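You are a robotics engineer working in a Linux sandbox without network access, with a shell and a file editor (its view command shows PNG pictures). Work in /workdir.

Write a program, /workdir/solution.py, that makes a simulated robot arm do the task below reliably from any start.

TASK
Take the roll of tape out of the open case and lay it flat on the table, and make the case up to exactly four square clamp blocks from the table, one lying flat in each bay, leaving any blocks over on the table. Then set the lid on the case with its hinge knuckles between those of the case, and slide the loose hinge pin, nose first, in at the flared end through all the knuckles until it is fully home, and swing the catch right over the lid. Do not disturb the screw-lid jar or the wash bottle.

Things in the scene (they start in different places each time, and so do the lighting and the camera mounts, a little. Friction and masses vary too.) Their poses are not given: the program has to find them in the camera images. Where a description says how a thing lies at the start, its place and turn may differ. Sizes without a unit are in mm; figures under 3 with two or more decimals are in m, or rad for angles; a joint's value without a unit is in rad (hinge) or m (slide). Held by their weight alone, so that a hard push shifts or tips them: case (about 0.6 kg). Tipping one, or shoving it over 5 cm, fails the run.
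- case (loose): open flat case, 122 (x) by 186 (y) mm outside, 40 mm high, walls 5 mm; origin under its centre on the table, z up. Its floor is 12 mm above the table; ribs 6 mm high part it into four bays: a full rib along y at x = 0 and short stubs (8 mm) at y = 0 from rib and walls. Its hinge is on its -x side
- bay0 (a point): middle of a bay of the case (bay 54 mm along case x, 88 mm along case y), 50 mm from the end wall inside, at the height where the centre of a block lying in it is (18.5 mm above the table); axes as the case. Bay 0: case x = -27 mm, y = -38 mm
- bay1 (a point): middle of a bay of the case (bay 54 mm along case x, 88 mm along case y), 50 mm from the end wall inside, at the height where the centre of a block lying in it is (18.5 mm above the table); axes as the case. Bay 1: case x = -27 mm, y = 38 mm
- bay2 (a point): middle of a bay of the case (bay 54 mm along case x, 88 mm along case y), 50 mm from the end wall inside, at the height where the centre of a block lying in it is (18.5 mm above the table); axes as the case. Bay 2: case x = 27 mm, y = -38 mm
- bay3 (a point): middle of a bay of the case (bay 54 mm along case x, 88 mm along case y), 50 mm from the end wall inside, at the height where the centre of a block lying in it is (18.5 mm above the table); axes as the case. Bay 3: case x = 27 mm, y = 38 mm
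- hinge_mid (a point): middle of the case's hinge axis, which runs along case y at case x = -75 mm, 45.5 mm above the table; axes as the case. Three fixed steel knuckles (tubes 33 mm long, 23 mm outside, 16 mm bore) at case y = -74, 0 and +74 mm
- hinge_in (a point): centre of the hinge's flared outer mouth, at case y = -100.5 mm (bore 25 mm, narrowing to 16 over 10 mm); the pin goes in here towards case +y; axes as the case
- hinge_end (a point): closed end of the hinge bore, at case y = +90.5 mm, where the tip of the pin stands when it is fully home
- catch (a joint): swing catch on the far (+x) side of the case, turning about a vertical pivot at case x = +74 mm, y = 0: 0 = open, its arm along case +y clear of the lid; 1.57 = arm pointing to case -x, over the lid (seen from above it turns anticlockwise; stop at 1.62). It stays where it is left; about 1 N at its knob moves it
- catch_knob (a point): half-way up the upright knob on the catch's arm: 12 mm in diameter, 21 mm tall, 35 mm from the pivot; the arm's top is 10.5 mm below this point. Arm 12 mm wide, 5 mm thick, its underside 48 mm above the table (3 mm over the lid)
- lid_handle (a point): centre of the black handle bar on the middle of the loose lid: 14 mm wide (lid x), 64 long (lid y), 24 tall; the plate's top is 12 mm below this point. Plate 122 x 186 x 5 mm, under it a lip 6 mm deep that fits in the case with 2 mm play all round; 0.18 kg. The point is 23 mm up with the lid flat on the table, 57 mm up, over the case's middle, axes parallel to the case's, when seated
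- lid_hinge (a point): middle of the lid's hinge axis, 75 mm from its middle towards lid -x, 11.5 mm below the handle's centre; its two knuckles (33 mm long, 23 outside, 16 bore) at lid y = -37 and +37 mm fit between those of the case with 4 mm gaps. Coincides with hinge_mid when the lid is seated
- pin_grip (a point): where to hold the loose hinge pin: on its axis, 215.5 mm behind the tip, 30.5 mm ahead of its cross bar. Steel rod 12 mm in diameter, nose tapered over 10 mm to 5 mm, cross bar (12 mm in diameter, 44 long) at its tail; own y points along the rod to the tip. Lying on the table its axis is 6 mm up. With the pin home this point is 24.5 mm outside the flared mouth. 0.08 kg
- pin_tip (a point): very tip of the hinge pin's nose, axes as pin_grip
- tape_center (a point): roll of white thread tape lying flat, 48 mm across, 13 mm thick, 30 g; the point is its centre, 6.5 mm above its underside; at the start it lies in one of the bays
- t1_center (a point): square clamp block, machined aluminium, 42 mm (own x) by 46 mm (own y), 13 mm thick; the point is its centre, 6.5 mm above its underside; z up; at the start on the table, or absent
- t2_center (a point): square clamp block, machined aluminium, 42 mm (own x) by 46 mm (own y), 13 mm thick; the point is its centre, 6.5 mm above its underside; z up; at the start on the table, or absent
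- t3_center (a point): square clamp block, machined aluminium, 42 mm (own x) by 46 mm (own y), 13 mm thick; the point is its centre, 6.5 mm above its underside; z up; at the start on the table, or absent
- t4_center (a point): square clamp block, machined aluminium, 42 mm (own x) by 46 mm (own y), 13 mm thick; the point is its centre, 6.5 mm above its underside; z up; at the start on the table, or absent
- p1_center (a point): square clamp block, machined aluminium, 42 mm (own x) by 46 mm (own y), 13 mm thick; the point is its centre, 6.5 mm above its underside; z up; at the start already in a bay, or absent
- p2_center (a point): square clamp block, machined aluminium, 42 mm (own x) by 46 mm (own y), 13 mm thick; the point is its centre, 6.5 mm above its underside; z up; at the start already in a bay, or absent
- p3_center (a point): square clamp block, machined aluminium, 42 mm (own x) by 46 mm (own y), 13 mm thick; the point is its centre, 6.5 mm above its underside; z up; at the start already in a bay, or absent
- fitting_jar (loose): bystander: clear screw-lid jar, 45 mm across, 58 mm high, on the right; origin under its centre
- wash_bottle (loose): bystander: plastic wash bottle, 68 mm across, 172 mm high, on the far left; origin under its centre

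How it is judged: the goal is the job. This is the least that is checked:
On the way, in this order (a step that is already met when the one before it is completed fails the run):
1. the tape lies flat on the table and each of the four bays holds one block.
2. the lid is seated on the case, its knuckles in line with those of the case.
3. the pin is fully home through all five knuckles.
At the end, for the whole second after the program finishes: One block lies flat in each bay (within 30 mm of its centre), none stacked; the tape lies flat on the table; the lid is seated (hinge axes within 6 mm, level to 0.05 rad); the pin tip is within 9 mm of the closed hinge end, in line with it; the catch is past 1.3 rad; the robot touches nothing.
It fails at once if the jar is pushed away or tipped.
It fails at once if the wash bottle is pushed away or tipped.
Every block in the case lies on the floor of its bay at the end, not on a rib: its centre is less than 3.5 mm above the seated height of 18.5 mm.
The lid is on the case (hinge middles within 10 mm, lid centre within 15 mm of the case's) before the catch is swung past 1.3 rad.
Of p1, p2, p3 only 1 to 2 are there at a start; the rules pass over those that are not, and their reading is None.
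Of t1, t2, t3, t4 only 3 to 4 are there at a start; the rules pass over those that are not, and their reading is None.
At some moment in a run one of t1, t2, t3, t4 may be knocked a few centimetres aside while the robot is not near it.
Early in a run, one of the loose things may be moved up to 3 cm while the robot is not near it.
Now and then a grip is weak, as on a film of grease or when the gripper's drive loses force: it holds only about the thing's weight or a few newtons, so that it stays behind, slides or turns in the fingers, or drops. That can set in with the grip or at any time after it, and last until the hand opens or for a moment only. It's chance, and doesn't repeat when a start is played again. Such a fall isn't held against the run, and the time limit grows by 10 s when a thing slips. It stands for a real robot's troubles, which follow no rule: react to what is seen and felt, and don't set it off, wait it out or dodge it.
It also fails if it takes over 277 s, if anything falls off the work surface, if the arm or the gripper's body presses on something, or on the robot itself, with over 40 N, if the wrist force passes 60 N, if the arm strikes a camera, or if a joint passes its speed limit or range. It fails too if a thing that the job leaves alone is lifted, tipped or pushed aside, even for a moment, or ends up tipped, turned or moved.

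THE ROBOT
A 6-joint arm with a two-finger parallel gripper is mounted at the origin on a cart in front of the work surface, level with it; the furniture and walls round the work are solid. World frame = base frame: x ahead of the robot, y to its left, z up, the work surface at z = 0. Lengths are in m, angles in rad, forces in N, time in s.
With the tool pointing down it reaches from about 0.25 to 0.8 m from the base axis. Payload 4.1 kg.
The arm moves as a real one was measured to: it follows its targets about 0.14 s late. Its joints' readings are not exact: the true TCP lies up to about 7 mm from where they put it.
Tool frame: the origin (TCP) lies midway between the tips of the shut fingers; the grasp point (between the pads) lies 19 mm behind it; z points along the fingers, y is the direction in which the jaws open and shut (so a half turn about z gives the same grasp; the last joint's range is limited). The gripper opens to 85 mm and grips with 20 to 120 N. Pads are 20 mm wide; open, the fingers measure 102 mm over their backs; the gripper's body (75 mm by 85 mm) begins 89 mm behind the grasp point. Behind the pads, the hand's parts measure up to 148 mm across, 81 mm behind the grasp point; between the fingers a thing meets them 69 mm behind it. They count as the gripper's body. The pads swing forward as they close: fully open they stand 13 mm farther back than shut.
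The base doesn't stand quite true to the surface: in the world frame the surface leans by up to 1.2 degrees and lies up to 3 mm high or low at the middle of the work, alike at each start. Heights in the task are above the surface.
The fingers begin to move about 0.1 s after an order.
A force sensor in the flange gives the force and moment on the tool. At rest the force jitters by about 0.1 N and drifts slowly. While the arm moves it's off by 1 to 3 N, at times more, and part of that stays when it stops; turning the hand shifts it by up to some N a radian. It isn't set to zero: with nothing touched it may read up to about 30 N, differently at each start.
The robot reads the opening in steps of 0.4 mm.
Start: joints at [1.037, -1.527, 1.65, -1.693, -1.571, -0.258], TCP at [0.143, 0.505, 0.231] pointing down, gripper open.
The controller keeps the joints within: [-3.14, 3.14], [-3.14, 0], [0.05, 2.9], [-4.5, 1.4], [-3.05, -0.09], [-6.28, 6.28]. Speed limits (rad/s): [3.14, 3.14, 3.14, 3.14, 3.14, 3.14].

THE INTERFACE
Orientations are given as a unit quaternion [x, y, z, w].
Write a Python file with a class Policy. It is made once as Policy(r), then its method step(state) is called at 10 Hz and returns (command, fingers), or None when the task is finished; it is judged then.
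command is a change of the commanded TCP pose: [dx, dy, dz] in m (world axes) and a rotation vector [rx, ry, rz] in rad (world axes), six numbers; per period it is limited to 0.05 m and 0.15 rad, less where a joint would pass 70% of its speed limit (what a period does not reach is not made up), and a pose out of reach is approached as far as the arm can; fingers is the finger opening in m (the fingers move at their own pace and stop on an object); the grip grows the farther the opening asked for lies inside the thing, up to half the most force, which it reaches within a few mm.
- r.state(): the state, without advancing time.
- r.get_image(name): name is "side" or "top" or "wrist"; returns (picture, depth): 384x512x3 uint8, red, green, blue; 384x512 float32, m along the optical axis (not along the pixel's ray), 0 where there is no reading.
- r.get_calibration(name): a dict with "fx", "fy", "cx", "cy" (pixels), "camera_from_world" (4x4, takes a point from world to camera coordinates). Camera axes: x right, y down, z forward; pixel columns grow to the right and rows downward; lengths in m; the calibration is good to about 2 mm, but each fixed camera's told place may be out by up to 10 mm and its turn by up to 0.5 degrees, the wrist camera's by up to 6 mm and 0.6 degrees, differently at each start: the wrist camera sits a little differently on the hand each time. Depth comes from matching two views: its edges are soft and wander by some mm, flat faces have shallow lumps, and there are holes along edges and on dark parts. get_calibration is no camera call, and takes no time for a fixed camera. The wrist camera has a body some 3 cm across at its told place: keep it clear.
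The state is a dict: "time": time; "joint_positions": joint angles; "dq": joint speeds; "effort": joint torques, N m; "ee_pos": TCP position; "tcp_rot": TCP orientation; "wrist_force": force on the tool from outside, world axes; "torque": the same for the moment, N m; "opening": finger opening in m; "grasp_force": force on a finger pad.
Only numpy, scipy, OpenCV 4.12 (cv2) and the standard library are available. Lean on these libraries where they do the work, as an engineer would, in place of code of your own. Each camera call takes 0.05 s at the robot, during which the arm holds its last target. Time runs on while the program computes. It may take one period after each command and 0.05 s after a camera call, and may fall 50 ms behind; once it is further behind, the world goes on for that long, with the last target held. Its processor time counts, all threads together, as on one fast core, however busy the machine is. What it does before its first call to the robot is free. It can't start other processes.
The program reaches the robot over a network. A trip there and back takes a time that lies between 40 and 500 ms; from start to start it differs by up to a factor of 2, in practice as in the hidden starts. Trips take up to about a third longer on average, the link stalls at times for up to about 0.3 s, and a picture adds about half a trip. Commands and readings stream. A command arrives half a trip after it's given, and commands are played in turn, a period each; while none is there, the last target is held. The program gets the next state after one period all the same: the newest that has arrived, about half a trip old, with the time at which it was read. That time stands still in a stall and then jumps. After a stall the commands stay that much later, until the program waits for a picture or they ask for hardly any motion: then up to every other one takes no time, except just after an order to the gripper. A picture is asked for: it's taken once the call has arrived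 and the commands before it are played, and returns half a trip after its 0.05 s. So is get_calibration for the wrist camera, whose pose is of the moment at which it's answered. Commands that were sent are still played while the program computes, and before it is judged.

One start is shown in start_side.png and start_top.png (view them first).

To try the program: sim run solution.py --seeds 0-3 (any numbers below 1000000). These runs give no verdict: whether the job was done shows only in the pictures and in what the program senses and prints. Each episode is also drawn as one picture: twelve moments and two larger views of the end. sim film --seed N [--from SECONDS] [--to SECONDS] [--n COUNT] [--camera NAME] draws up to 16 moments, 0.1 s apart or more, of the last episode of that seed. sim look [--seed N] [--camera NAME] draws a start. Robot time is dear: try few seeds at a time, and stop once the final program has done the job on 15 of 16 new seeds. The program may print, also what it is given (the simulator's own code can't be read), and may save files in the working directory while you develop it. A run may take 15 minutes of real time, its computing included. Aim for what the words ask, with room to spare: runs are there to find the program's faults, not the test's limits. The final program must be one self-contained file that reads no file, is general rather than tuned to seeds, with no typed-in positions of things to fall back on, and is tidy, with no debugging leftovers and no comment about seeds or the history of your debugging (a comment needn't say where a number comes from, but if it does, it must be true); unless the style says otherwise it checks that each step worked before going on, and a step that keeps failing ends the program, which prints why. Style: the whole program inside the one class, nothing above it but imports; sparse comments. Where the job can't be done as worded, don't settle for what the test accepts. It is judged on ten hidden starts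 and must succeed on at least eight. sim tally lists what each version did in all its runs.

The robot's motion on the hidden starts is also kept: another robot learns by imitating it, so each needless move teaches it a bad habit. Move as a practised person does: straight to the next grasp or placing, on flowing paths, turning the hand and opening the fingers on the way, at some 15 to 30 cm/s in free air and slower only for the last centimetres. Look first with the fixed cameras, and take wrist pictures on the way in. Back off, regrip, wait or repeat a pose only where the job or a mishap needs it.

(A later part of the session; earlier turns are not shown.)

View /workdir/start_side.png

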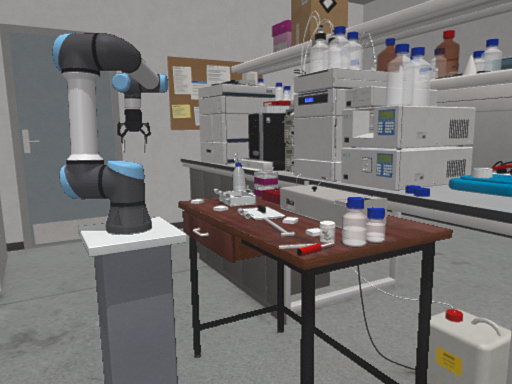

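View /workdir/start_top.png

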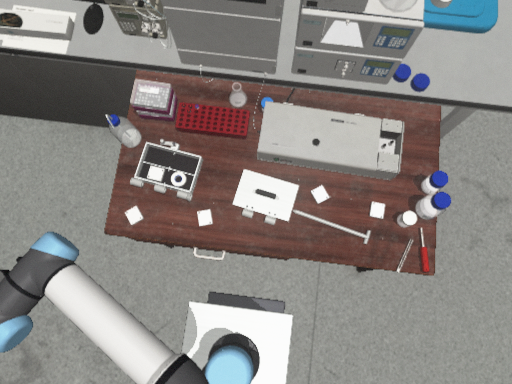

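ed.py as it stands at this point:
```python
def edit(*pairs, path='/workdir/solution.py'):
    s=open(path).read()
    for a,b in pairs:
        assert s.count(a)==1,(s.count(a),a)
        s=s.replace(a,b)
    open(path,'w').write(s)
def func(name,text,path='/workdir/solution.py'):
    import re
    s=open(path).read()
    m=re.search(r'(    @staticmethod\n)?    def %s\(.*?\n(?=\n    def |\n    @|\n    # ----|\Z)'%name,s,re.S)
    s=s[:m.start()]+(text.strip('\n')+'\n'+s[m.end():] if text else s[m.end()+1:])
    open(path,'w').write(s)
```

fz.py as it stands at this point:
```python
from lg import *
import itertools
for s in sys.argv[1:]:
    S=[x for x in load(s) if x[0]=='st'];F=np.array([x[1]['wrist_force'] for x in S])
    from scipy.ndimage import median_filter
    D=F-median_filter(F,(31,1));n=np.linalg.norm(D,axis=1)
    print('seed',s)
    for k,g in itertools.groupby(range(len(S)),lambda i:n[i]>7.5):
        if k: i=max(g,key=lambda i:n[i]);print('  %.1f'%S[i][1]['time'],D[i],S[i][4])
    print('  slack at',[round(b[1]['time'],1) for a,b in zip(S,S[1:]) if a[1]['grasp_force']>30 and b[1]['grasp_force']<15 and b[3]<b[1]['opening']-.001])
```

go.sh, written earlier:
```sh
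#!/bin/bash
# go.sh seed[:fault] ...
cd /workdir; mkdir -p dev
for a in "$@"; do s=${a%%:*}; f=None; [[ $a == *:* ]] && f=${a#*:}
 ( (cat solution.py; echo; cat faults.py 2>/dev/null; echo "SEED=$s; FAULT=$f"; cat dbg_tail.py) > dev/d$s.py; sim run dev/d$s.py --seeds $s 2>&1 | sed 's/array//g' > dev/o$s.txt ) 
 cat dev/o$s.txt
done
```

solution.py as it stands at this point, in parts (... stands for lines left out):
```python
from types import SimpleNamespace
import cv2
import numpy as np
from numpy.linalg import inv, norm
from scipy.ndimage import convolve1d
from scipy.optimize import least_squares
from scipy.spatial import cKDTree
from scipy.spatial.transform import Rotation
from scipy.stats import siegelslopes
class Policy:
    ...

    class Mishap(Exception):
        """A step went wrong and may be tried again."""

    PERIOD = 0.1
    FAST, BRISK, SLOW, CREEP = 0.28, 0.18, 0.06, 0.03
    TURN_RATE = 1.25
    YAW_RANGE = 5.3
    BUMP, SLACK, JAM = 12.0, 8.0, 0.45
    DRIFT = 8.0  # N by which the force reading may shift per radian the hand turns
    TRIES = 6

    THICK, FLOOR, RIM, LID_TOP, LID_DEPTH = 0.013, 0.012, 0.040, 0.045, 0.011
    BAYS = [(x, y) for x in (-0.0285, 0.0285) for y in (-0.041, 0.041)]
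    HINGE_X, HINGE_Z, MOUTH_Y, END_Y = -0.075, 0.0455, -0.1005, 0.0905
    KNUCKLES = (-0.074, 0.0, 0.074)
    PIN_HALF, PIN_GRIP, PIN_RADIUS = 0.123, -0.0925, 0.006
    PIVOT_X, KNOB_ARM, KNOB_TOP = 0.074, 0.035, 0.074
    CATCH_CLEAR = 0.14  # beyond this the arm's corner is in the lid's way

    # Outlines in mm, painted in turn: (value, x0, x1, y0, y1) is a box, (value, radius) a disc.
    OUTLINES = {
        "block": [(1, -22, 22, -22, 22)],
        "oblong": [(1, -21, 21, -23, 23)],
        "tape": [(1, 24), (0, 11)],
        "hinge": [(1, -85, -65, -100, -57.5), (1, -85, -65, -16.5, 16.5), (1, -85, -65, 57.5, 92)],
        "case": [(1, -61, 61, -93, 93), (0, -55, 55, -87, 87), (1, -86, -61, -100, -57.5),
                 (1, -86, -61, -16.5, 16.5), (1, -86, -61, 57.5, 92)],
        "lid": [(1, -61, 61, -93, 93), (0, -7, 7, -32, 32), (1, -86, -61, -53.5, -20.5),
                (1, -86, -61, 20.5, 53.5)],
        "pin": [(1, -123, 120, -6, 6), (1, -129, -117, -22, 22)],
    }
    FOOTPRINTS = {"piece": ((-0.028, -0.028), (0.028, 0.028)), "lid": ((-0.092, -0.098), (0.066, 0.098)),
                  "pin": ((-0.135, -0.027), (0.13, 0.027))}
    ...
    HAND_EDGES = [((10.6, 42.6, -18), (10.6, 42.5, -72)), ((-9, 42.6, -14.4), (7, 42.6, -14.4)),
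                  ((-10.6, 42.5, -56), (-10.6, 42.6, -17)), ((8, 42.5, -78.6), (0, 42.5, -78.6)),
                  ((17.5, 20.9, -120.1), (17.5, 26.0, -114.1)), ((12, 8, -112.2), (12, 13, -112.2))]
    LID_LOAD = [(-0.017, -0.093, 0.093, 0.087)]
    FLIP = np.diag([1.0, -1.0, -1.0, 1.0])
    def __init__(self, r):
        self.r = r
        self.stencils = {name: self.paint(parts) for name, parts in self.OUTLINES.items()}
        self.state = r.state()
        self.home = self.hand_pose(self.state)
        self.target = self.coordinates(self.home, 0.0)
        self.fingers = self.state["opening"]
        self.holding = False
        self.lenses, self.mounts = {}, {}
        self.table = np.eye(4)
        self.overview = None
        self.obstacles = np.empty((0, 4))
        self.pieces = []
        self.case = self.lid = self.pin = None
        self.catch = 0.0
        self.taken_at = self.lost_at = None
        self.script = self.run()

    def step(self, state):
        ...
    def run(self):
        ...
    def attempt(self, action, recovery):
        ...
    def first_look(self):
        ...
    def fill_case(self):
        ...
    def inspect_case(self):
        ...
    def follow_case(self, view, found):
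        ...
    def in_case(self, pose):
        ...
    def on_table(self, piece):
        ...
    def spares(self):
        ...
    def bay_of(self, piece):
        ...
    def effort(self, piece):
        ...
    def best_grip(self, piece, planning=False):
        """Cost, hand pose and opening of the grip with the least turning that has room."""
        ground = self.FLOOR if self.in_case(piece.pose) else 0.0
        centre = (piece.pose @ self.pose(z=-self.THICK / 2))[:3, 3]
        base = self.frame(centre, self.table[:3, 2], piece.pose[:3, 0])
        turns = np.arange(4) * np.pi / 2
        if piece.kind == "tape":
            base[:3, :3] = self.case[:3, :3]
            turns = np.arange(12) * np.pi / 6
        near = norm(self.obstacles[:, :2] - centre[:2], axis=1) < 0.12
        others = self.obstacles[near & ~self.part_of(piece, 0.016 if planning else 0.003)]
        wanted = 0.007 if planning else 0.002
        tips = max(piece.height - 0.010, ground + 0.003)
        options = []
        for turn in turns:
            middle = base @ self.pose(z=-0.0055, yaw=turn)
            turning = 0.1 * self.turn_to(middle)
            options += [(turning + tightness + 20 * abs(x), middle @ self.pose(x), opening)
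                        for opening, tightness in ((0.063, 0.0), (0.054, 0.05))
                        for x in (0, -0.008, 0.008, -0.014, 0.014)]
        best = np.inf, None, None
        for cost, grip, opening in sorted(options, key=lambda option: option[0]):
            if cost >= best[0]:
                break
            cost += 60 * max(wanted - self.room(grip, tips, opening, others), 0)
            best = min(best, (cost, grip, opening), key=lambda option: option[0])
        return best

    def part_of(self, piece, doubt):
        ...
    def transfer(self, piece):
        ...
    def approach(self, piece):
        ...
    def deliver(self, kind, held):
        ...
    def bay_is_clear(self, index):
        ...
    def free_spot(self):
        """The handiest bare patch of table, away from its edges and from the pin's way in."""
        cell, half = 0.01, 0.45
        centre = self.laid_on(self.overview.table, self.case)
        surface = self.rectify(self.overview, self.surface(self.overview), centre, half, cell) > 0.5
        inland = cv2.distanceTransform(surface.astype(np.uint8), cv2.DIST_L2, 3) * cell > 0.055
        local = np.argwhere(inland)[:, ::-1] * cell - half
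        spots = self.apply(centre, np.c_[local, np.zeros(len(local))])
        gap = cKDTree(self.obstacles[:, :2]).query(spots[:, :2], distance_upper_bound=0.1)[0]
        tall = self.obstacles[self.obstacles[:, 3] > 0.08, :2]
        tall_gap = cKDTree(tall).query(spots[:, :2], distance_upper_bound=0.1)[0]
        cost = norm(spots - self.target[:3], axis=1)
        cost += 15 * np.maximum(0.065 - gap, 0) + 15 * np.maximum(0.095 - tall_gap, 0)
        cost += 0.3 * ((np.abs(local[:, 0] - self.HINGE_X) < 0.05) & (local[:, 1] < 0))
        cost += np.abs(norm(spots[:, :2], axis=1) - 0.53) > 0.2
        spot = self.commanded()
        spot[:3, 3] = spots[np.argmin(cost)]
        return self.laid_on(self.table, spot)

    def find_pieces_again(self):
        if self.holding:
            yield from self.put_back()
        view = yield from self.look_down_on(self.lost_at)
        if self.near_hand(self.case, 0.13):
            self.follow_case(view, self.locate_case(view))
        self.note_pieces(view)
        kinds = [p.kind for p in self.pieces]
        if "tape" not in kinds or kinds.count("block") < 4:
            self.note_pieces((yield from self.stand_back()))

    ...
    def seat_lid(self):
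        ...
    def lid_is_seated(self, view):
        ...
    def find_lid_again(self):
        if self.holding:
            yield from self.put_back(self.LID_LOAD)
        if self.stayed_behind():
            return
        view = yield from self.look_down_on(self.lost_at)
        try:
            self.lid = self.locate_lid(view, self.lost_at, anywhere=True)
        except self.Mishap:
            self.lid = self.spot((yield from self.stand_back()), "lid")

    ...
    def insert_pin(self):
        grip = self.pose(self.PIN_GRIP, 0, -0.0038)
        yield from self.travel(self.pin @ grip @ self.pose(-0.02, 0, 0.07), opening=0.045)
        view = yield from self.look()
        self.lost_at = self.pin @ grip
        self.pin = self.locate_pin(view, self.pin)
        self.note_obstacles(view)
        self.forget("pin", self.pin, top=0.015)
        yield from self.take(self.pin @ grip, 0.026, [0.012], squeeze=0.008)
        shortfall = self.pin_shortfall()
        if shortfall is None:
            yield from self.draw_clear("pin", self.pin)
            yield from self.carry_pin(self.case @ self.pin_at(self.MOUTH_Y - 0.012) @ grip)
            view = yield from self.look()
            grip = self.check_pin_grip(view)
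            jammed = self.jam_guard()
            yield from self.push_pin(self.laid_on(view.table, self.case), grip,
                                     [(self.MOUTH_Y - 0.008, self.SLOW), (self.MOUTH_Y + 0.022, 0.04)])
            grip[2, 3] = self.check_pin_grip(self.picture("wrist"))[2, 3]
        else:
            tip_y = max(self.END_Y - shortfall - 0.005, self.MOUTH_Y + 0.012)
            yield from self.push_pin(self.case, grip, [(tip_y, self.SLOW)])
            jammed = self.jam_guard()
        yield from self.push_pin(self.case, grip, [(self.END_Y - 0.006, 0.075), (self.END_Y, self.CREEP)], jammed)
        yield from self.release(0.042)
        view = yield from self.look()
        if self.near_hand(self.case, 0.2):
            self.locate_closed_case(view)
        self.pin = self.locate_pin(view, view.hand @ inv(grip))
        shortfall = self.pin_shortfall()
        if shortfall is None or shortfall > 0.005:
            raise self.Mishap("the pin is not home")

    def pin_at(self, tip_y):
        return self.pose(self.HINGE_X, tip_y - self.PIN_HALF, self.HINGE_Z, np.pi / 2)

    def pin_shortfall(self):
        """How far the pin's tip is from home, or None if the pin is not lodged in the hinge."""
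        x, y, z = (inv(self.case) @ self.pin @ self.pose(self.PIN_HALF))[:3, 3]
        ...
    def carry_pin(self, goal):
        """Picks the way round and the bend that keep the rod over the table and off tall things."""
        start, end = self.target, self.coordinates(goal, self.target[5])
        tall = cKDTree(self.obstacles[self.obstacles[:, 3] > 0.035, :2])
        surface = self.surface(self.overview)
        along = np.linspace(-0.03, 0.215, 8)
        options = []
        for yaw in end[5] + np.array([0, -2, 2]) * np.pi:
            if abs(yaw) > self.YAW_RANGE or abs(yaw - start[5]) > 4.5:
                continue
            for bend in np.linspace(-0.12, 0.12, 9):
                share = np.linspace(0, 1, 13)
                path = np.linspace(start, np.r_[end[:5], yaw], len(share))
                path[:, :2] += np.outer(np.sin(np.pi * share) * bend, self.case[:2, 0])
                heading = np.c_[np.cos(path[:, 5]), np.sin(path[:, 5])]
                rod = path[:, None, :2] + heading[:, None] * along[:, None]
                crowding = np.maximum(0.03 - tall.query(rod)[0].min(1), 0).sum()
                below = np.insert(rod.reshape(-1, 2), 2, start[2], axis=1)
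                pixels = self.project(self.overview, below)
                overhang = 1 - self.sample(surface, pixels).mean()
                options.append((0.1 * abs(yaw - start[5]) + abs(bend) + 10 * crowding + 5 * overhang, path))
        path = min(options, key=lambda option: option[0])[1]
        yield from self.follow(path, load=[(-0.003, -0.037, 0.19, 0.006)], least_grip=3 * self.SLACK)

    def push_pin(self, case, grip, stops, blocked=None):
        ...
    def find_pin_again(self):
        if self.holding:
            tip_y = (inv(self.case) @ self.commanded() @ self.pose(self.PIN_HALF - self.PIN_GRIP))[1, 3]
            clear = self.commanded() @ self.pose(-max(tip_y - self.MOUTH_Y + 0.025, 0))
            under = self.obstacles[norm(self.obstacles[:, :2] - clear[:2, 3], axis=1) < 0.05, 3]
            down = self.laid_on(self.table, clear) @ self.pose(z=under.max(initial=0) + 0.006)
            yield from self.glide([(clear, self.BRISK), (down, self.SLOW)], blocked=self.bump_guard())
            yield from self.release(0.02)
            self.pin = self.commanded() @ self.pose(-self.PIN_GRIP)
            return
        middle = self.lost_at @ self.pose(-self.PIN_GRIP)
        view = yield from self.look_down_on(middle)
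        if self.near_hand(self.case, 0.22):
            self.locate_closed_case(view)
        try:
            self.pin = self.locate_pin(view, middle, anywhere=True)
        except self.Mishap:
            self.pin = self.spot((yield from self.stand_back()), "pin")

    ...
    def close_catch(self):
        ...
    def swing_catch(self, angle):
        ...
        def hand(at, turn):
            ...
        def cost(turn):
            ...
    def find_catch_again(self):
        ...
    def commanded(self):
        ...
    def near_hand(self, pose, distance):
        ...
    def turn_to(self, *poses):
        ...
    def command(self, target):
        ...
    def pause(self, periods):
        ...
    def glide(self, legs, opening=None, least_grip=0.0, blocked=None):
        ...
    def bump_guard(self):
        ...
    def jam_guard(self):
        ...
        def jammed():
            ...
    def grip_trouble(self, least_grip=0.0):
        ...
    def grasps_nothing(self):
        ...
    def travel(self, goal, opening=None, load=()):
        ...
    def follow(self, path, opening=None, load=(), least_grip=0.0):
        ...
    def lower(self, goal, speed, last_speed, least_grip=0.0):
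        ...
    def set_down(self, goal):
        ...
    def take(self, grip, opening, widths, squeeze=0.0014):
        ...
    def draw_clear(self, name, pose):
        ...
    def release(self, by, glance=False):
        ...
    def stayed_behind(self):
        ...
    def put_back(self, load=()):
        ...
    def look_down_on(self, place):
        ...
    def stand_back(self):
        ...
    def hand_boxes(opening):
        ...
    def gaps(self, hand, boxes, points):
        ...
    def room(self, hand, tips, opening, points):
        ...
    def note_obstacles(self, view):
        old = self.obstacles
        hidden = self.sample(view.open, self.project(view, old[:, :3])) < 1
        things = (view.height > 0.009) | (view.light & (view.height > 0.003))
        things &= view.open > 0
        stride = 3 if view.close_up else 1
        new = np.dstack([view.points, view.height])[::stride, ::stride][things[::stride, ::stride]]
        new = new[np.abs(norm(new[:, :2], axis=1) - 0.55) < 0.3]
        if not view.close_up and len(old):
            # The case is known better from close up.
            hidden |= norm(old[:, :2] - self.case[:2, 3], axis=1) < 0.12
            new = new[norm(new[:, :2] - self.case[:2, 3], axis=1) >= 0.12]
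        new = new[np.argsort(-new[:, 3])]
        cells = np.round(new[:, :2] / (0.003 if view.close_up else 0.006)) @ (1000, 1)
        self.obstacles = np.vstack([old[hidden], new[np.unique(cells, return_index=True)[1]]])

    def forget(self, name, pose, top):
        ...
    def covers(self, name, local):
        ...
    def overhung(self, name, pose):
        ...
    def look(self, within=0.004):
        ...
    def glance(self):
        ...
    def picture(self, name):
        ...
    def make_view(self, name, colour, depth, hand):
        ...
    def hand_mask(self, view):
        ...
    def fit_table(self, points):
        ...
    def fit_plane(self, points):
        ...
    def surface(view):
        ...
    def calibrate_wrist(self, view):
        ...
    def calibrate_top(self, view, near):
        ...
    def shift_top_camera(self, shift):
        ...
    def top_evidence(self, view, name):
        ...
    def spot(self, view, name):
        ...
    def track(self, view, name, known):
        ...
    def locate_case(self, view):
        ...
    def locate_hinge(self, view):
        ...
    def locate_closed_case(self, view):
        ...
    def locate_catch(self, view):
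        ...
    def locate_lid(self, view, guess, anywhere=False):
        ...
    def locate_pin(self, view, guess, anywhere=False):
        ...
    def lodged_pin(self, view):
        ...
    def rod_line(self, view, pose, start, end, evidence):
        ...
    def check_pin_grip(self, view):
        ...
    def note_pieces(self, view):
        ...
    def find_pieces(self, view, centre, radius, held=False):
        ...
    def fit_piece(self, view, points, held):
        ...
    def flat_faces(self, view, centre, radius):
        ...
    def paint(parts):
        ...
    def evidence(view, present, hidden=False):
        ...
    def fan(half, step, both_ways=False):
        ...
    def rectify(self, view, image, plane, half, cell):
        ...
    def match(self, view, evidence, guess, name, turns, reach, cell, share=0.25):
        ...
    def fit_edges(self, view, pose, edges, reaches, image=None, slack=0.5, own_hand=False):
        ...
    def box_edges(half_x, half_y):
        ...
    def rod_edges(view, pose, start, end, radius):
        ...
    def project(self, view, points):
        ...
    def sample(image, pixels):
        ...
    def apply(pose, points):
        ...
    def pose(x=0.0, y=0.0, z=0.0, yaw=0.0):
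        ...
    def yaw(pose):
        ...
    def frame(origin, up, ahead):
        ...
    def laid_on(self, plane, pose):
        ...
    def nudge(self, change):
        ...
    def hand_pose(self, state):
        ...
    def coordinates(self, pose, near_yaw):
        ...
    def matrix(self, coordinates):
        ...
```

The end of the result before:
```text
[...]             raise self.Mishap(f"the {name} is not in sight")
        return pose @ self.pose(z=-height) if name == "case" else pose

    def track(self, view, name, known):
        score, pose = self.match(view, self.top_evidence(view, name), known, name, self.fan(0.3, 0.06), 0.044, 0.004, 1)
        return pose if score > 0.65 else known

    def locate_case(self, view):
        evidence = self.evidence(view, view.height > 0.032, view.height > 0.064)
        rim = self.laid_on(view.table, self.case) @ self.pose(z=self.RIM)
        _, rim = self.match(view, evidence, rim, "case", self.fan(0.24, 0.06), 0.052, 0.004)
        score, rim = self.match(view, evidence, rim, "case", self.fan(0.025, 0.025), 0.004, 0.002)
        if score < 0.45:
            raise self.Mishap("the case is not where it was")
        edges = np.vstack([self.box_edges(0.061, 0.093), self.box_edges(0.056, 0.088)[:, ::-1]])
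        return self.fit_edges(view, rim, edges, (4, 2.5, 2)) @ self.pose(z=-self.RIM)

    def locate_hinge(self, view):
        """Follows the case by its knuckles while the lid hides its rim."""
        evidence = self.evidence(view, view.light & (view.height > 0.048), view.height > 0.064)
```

```bash
cd /workdir; cat > e12.py <<'E'
from ed import *
s=open('solution.py').read()
s=s.replace('self.PIN_GRIP','self.pin_grip')
open('solution.py','w').write(s)
edit(('        self.catch = 0.0\n','        self.catch, self.pin_grip = 0.0, self.PIN_GRIP\n'),
('''        grip = self.pose(self.pin_grip, 0, -0.0038)
        yield from self.travel(self.pin @ grip @ self.pose(-0.02, 0, 0.07), opening=0.045)
        view = yield from self.look()
        self.lost_at = self.pin @ grip
''','''        self.lost_at = self.pin @ self.pose(self.pin_grip)
        yield from self.travel(self.pin @ self.pose(self.PIN_GRIP - 0.02, 0, 0.066), opening=0.045)
        view = yield from self.look()
'''),
('''        self.forget("pin", self.pin, top=0.015)
''','''        self.pin_grip = self.best_pin_grip()
        grip = self.pose(self.pin_grip, 0, -self.PIN_DEPTH)
        self.forget("pin", self.pin, top=0.015)
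'''),
('self.pose(-self.pin_grip, 0, 0.0038)','self.pose(-self.pin_grip, 0, self.PIN_DEPTH)'),
('PIN_HALF, PIN_GRIP, PIN_RADIUS = 0.123, -0.0925, 0.006','PIN_HALF, PIN_GRIP, PIN_RADIUS, PIN_DEPTH = 0.123, -0.0925, 0.006, 0.0038'),
('''        yield from self.push_pin(self.case, grip, [(self.END_Y - 0.006, 0.075), (self.END_Y, self.CREEP)], jammed)
''','''        end_y = self.END_Y - max(self.pin_grip - self.PIN_GRIP - 0.01, 0)
        yield from self.push_pin(self.case, grip, [(end_y - 0.006, 0.075), (end_y, self.CREEP)], jammed)
'''),
('''    def pin_at(self''','''    def best_pin_grip(self):
        """The usual place, or further forward if something lies beside it; that takes a second push."""
        x, y, z = self.apply(inv(self.pin), self.obstacles[:, :3]).T
        others = self.obstacles[(np.abs(y) > 0.011) & (x > 0.012 - self.PIN_HALF) & (z > 0)]
        for place in self.PIN_GRIP + np.array([0, 0.01, 0.03, 0.05, 0.07]):
            if self.room(self.pin @ self.pose(place), 0.002, 0.026, others[others[:, 3] < 0.03]) > -0.002:
                return place
        raise self.Mishap("there is no room to grip the pin")

    def pin_at(self'''),
('        turns = np.arange(4) * np.pi / 2\n','        turns, offsets = np.arange(4) * np.pi / 2, (0, -0.008, 0.008, -0.014, 0.014)\n'),
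('            turns = np.arange(12) * np.pi / 6\n','            turns, offsets = np.arange(12) * np.pi / 6, (0,)\n'),
('''(0.054, 0.05))
                        for x in (0, -0.008, 0.008, -0.014, 0.014)]''','(0.054, 0.05)) for x in offsets]'),
('''        view = yield from self.look_down_on(self.lost_at)
        try:''','''        view = yield from self.look_down_on(self.lost_at)
        self.locate_catch(view)
        try:'''),
('axis=1) - 0.53) > 0.2','axis=1) - self.MID_REACH) > 0.2'),('axis=1) - 0.55) < 0.3]','axis=1) - self.MID_REACH) < 0.32]'),
('    YAW_RANGE = 5.3\n','    YAW_RANGE, MID_REACH = 5.3, 0.53\n'),
('12.0, 8.0, 0.45','12.0, 8.0, 0.45  # N at the wrist, N on a pad, N m at the wrist'),
('np.linspace(-0.03, 0.215, 8)','np.linspace(-self.PIN_HALF, self.PIN_HALF, 8) - self.pin_grip'),
('''        yield from self.follow(path, load=[(-0.003, -0.037, 0.19, 0.006)], least''','''        load = [(-0.003, along[0] - 0.006, along[-1] - 0.025, self.PIN_RADIUS)]
        yield from self.follow(path, load=load, least'''),
)
E
python3 e12.py; cat >> faults.py <<'E'
def fwd():
    def f(s,st,c):
        if not hasattr(s,'_f'):
            s._f=1;o=s.best_pin_grip
            def g(): s.best_pin_grip=o; return s.PIN_GRIP+.05
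            s.best_pin_grip=g
        return c
    return f
E
./go.sh "18:fwd()" "19:faults(('transfer',1,.5,.008,2),('transfer',3,.7,.008,2),('transfer',5,.7,.008,2),('lid',1,.1,.008,4),('pin',1,.6,.0082,40),('catch',1,.2,.02,8))" | grep -v -E " (case|took|closed|lid/case|held) |printed|drawn|1 run"; python3 fz.py 18 19
```

```text
seed 18: ran (58.33 s, 0.3 s of it while the program computed)
  peaks (forces smoothed over 0.04 s; joint_speed as a share of its limit): {'wrist_N': 8.26, 'joint_speed': 0.54}
    2.8 pieces t[-26.3  35.5  25.1  -0.1  -0.1   9.1] 4
    7.3 pieces t[-160.6   40.    16.7    0.1    0.     9.7] 2
    8.6 pieces b[-122.7  -84.3   14.9    0.4    0.2  103. ] 4
    13.4 pieces b[ 27.4  40.2  24.9   0.1  -0.2 177.9] b[-29.1  41.1  24.9   0.   -0.1  90.6] 3
    15.3 pieces b[   4.9 -209.1   10.9    1.     0.2  133.8] 2
    19.8 pieces b[ 26.9 -41.1  24.8   0.1  -0.   90.4] 2
    26.4 hinge d [-1.1 -0.9  1.4 -1.5  1.4  0.1] 0.89
    27.9 hinge d [-0.4  1.2 -0.2  0.   0.   0.3] 0.8
    31.2 pin/home [-579.6 -107.5  -55.1   -0.4   -2.   -42.9] 0.97
    35.1 hand/pin [-42.5  -0.1  -2.    0.    0.   -0. ]
    36.6 hand/pin [-42.5  -0.2  -2.3  -0.   -0.2  -0.3]
    39.3 s, insert_pin: the pin is not where it should be
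    40.6 catch now 0.03
    40.6 pin/home [-39.5   0.    0.    0.    0.    0. ] 0.65
    41.7 pin/home [-41.5   0.    0.    0.    0.    0. ] 0.65
    44.5 BUMP /insert_pin/push_pin
    44.9 pin/home [-26.5   0.    0.    0.    0.   -0. ] 0.78
    44.9 s, insert_pin: the pin is not home
    46.5 pin/home [-28.5  -0.    0.    0.    0.    0. ] 0.62
    47.5 pin/home [-28.5  -0.    0.    0.    0.    0. ] 0.62
    51.1 pin/home [-1.5  0.   0.   0.  -0.   0. ] 0.65
    56.2 catch now 1.56
    Done: four blocks in, tape out, lid seated, pin home, catch closed.
seed 19: stopped at 8.93 s: the force at the wrist passed 60 N (8.93 s, 0.18 s of it while the program computed)
  peaks (forces smoothed over 0.04 s; joint_speed as a share of its limit): {'wrist_N': 66.29, 'joint_speed': 0.17}
    3.2 catch now 0.22
    3.2 pieces t[-27.   40.   24.8  -0.1  -0.1   8.4] 3
    5.4 INJECT transfer
    5.9 s, fill_case: it slipped out of the fingers
    7.5 pieces t[-31.1  55.   24.7  -0.2   0.2   8.3] 3
seed 18
  32.7 [-0.5  1.8  8.8] /insert_pin/take
  slack at []
seed 19
  slack at []
```

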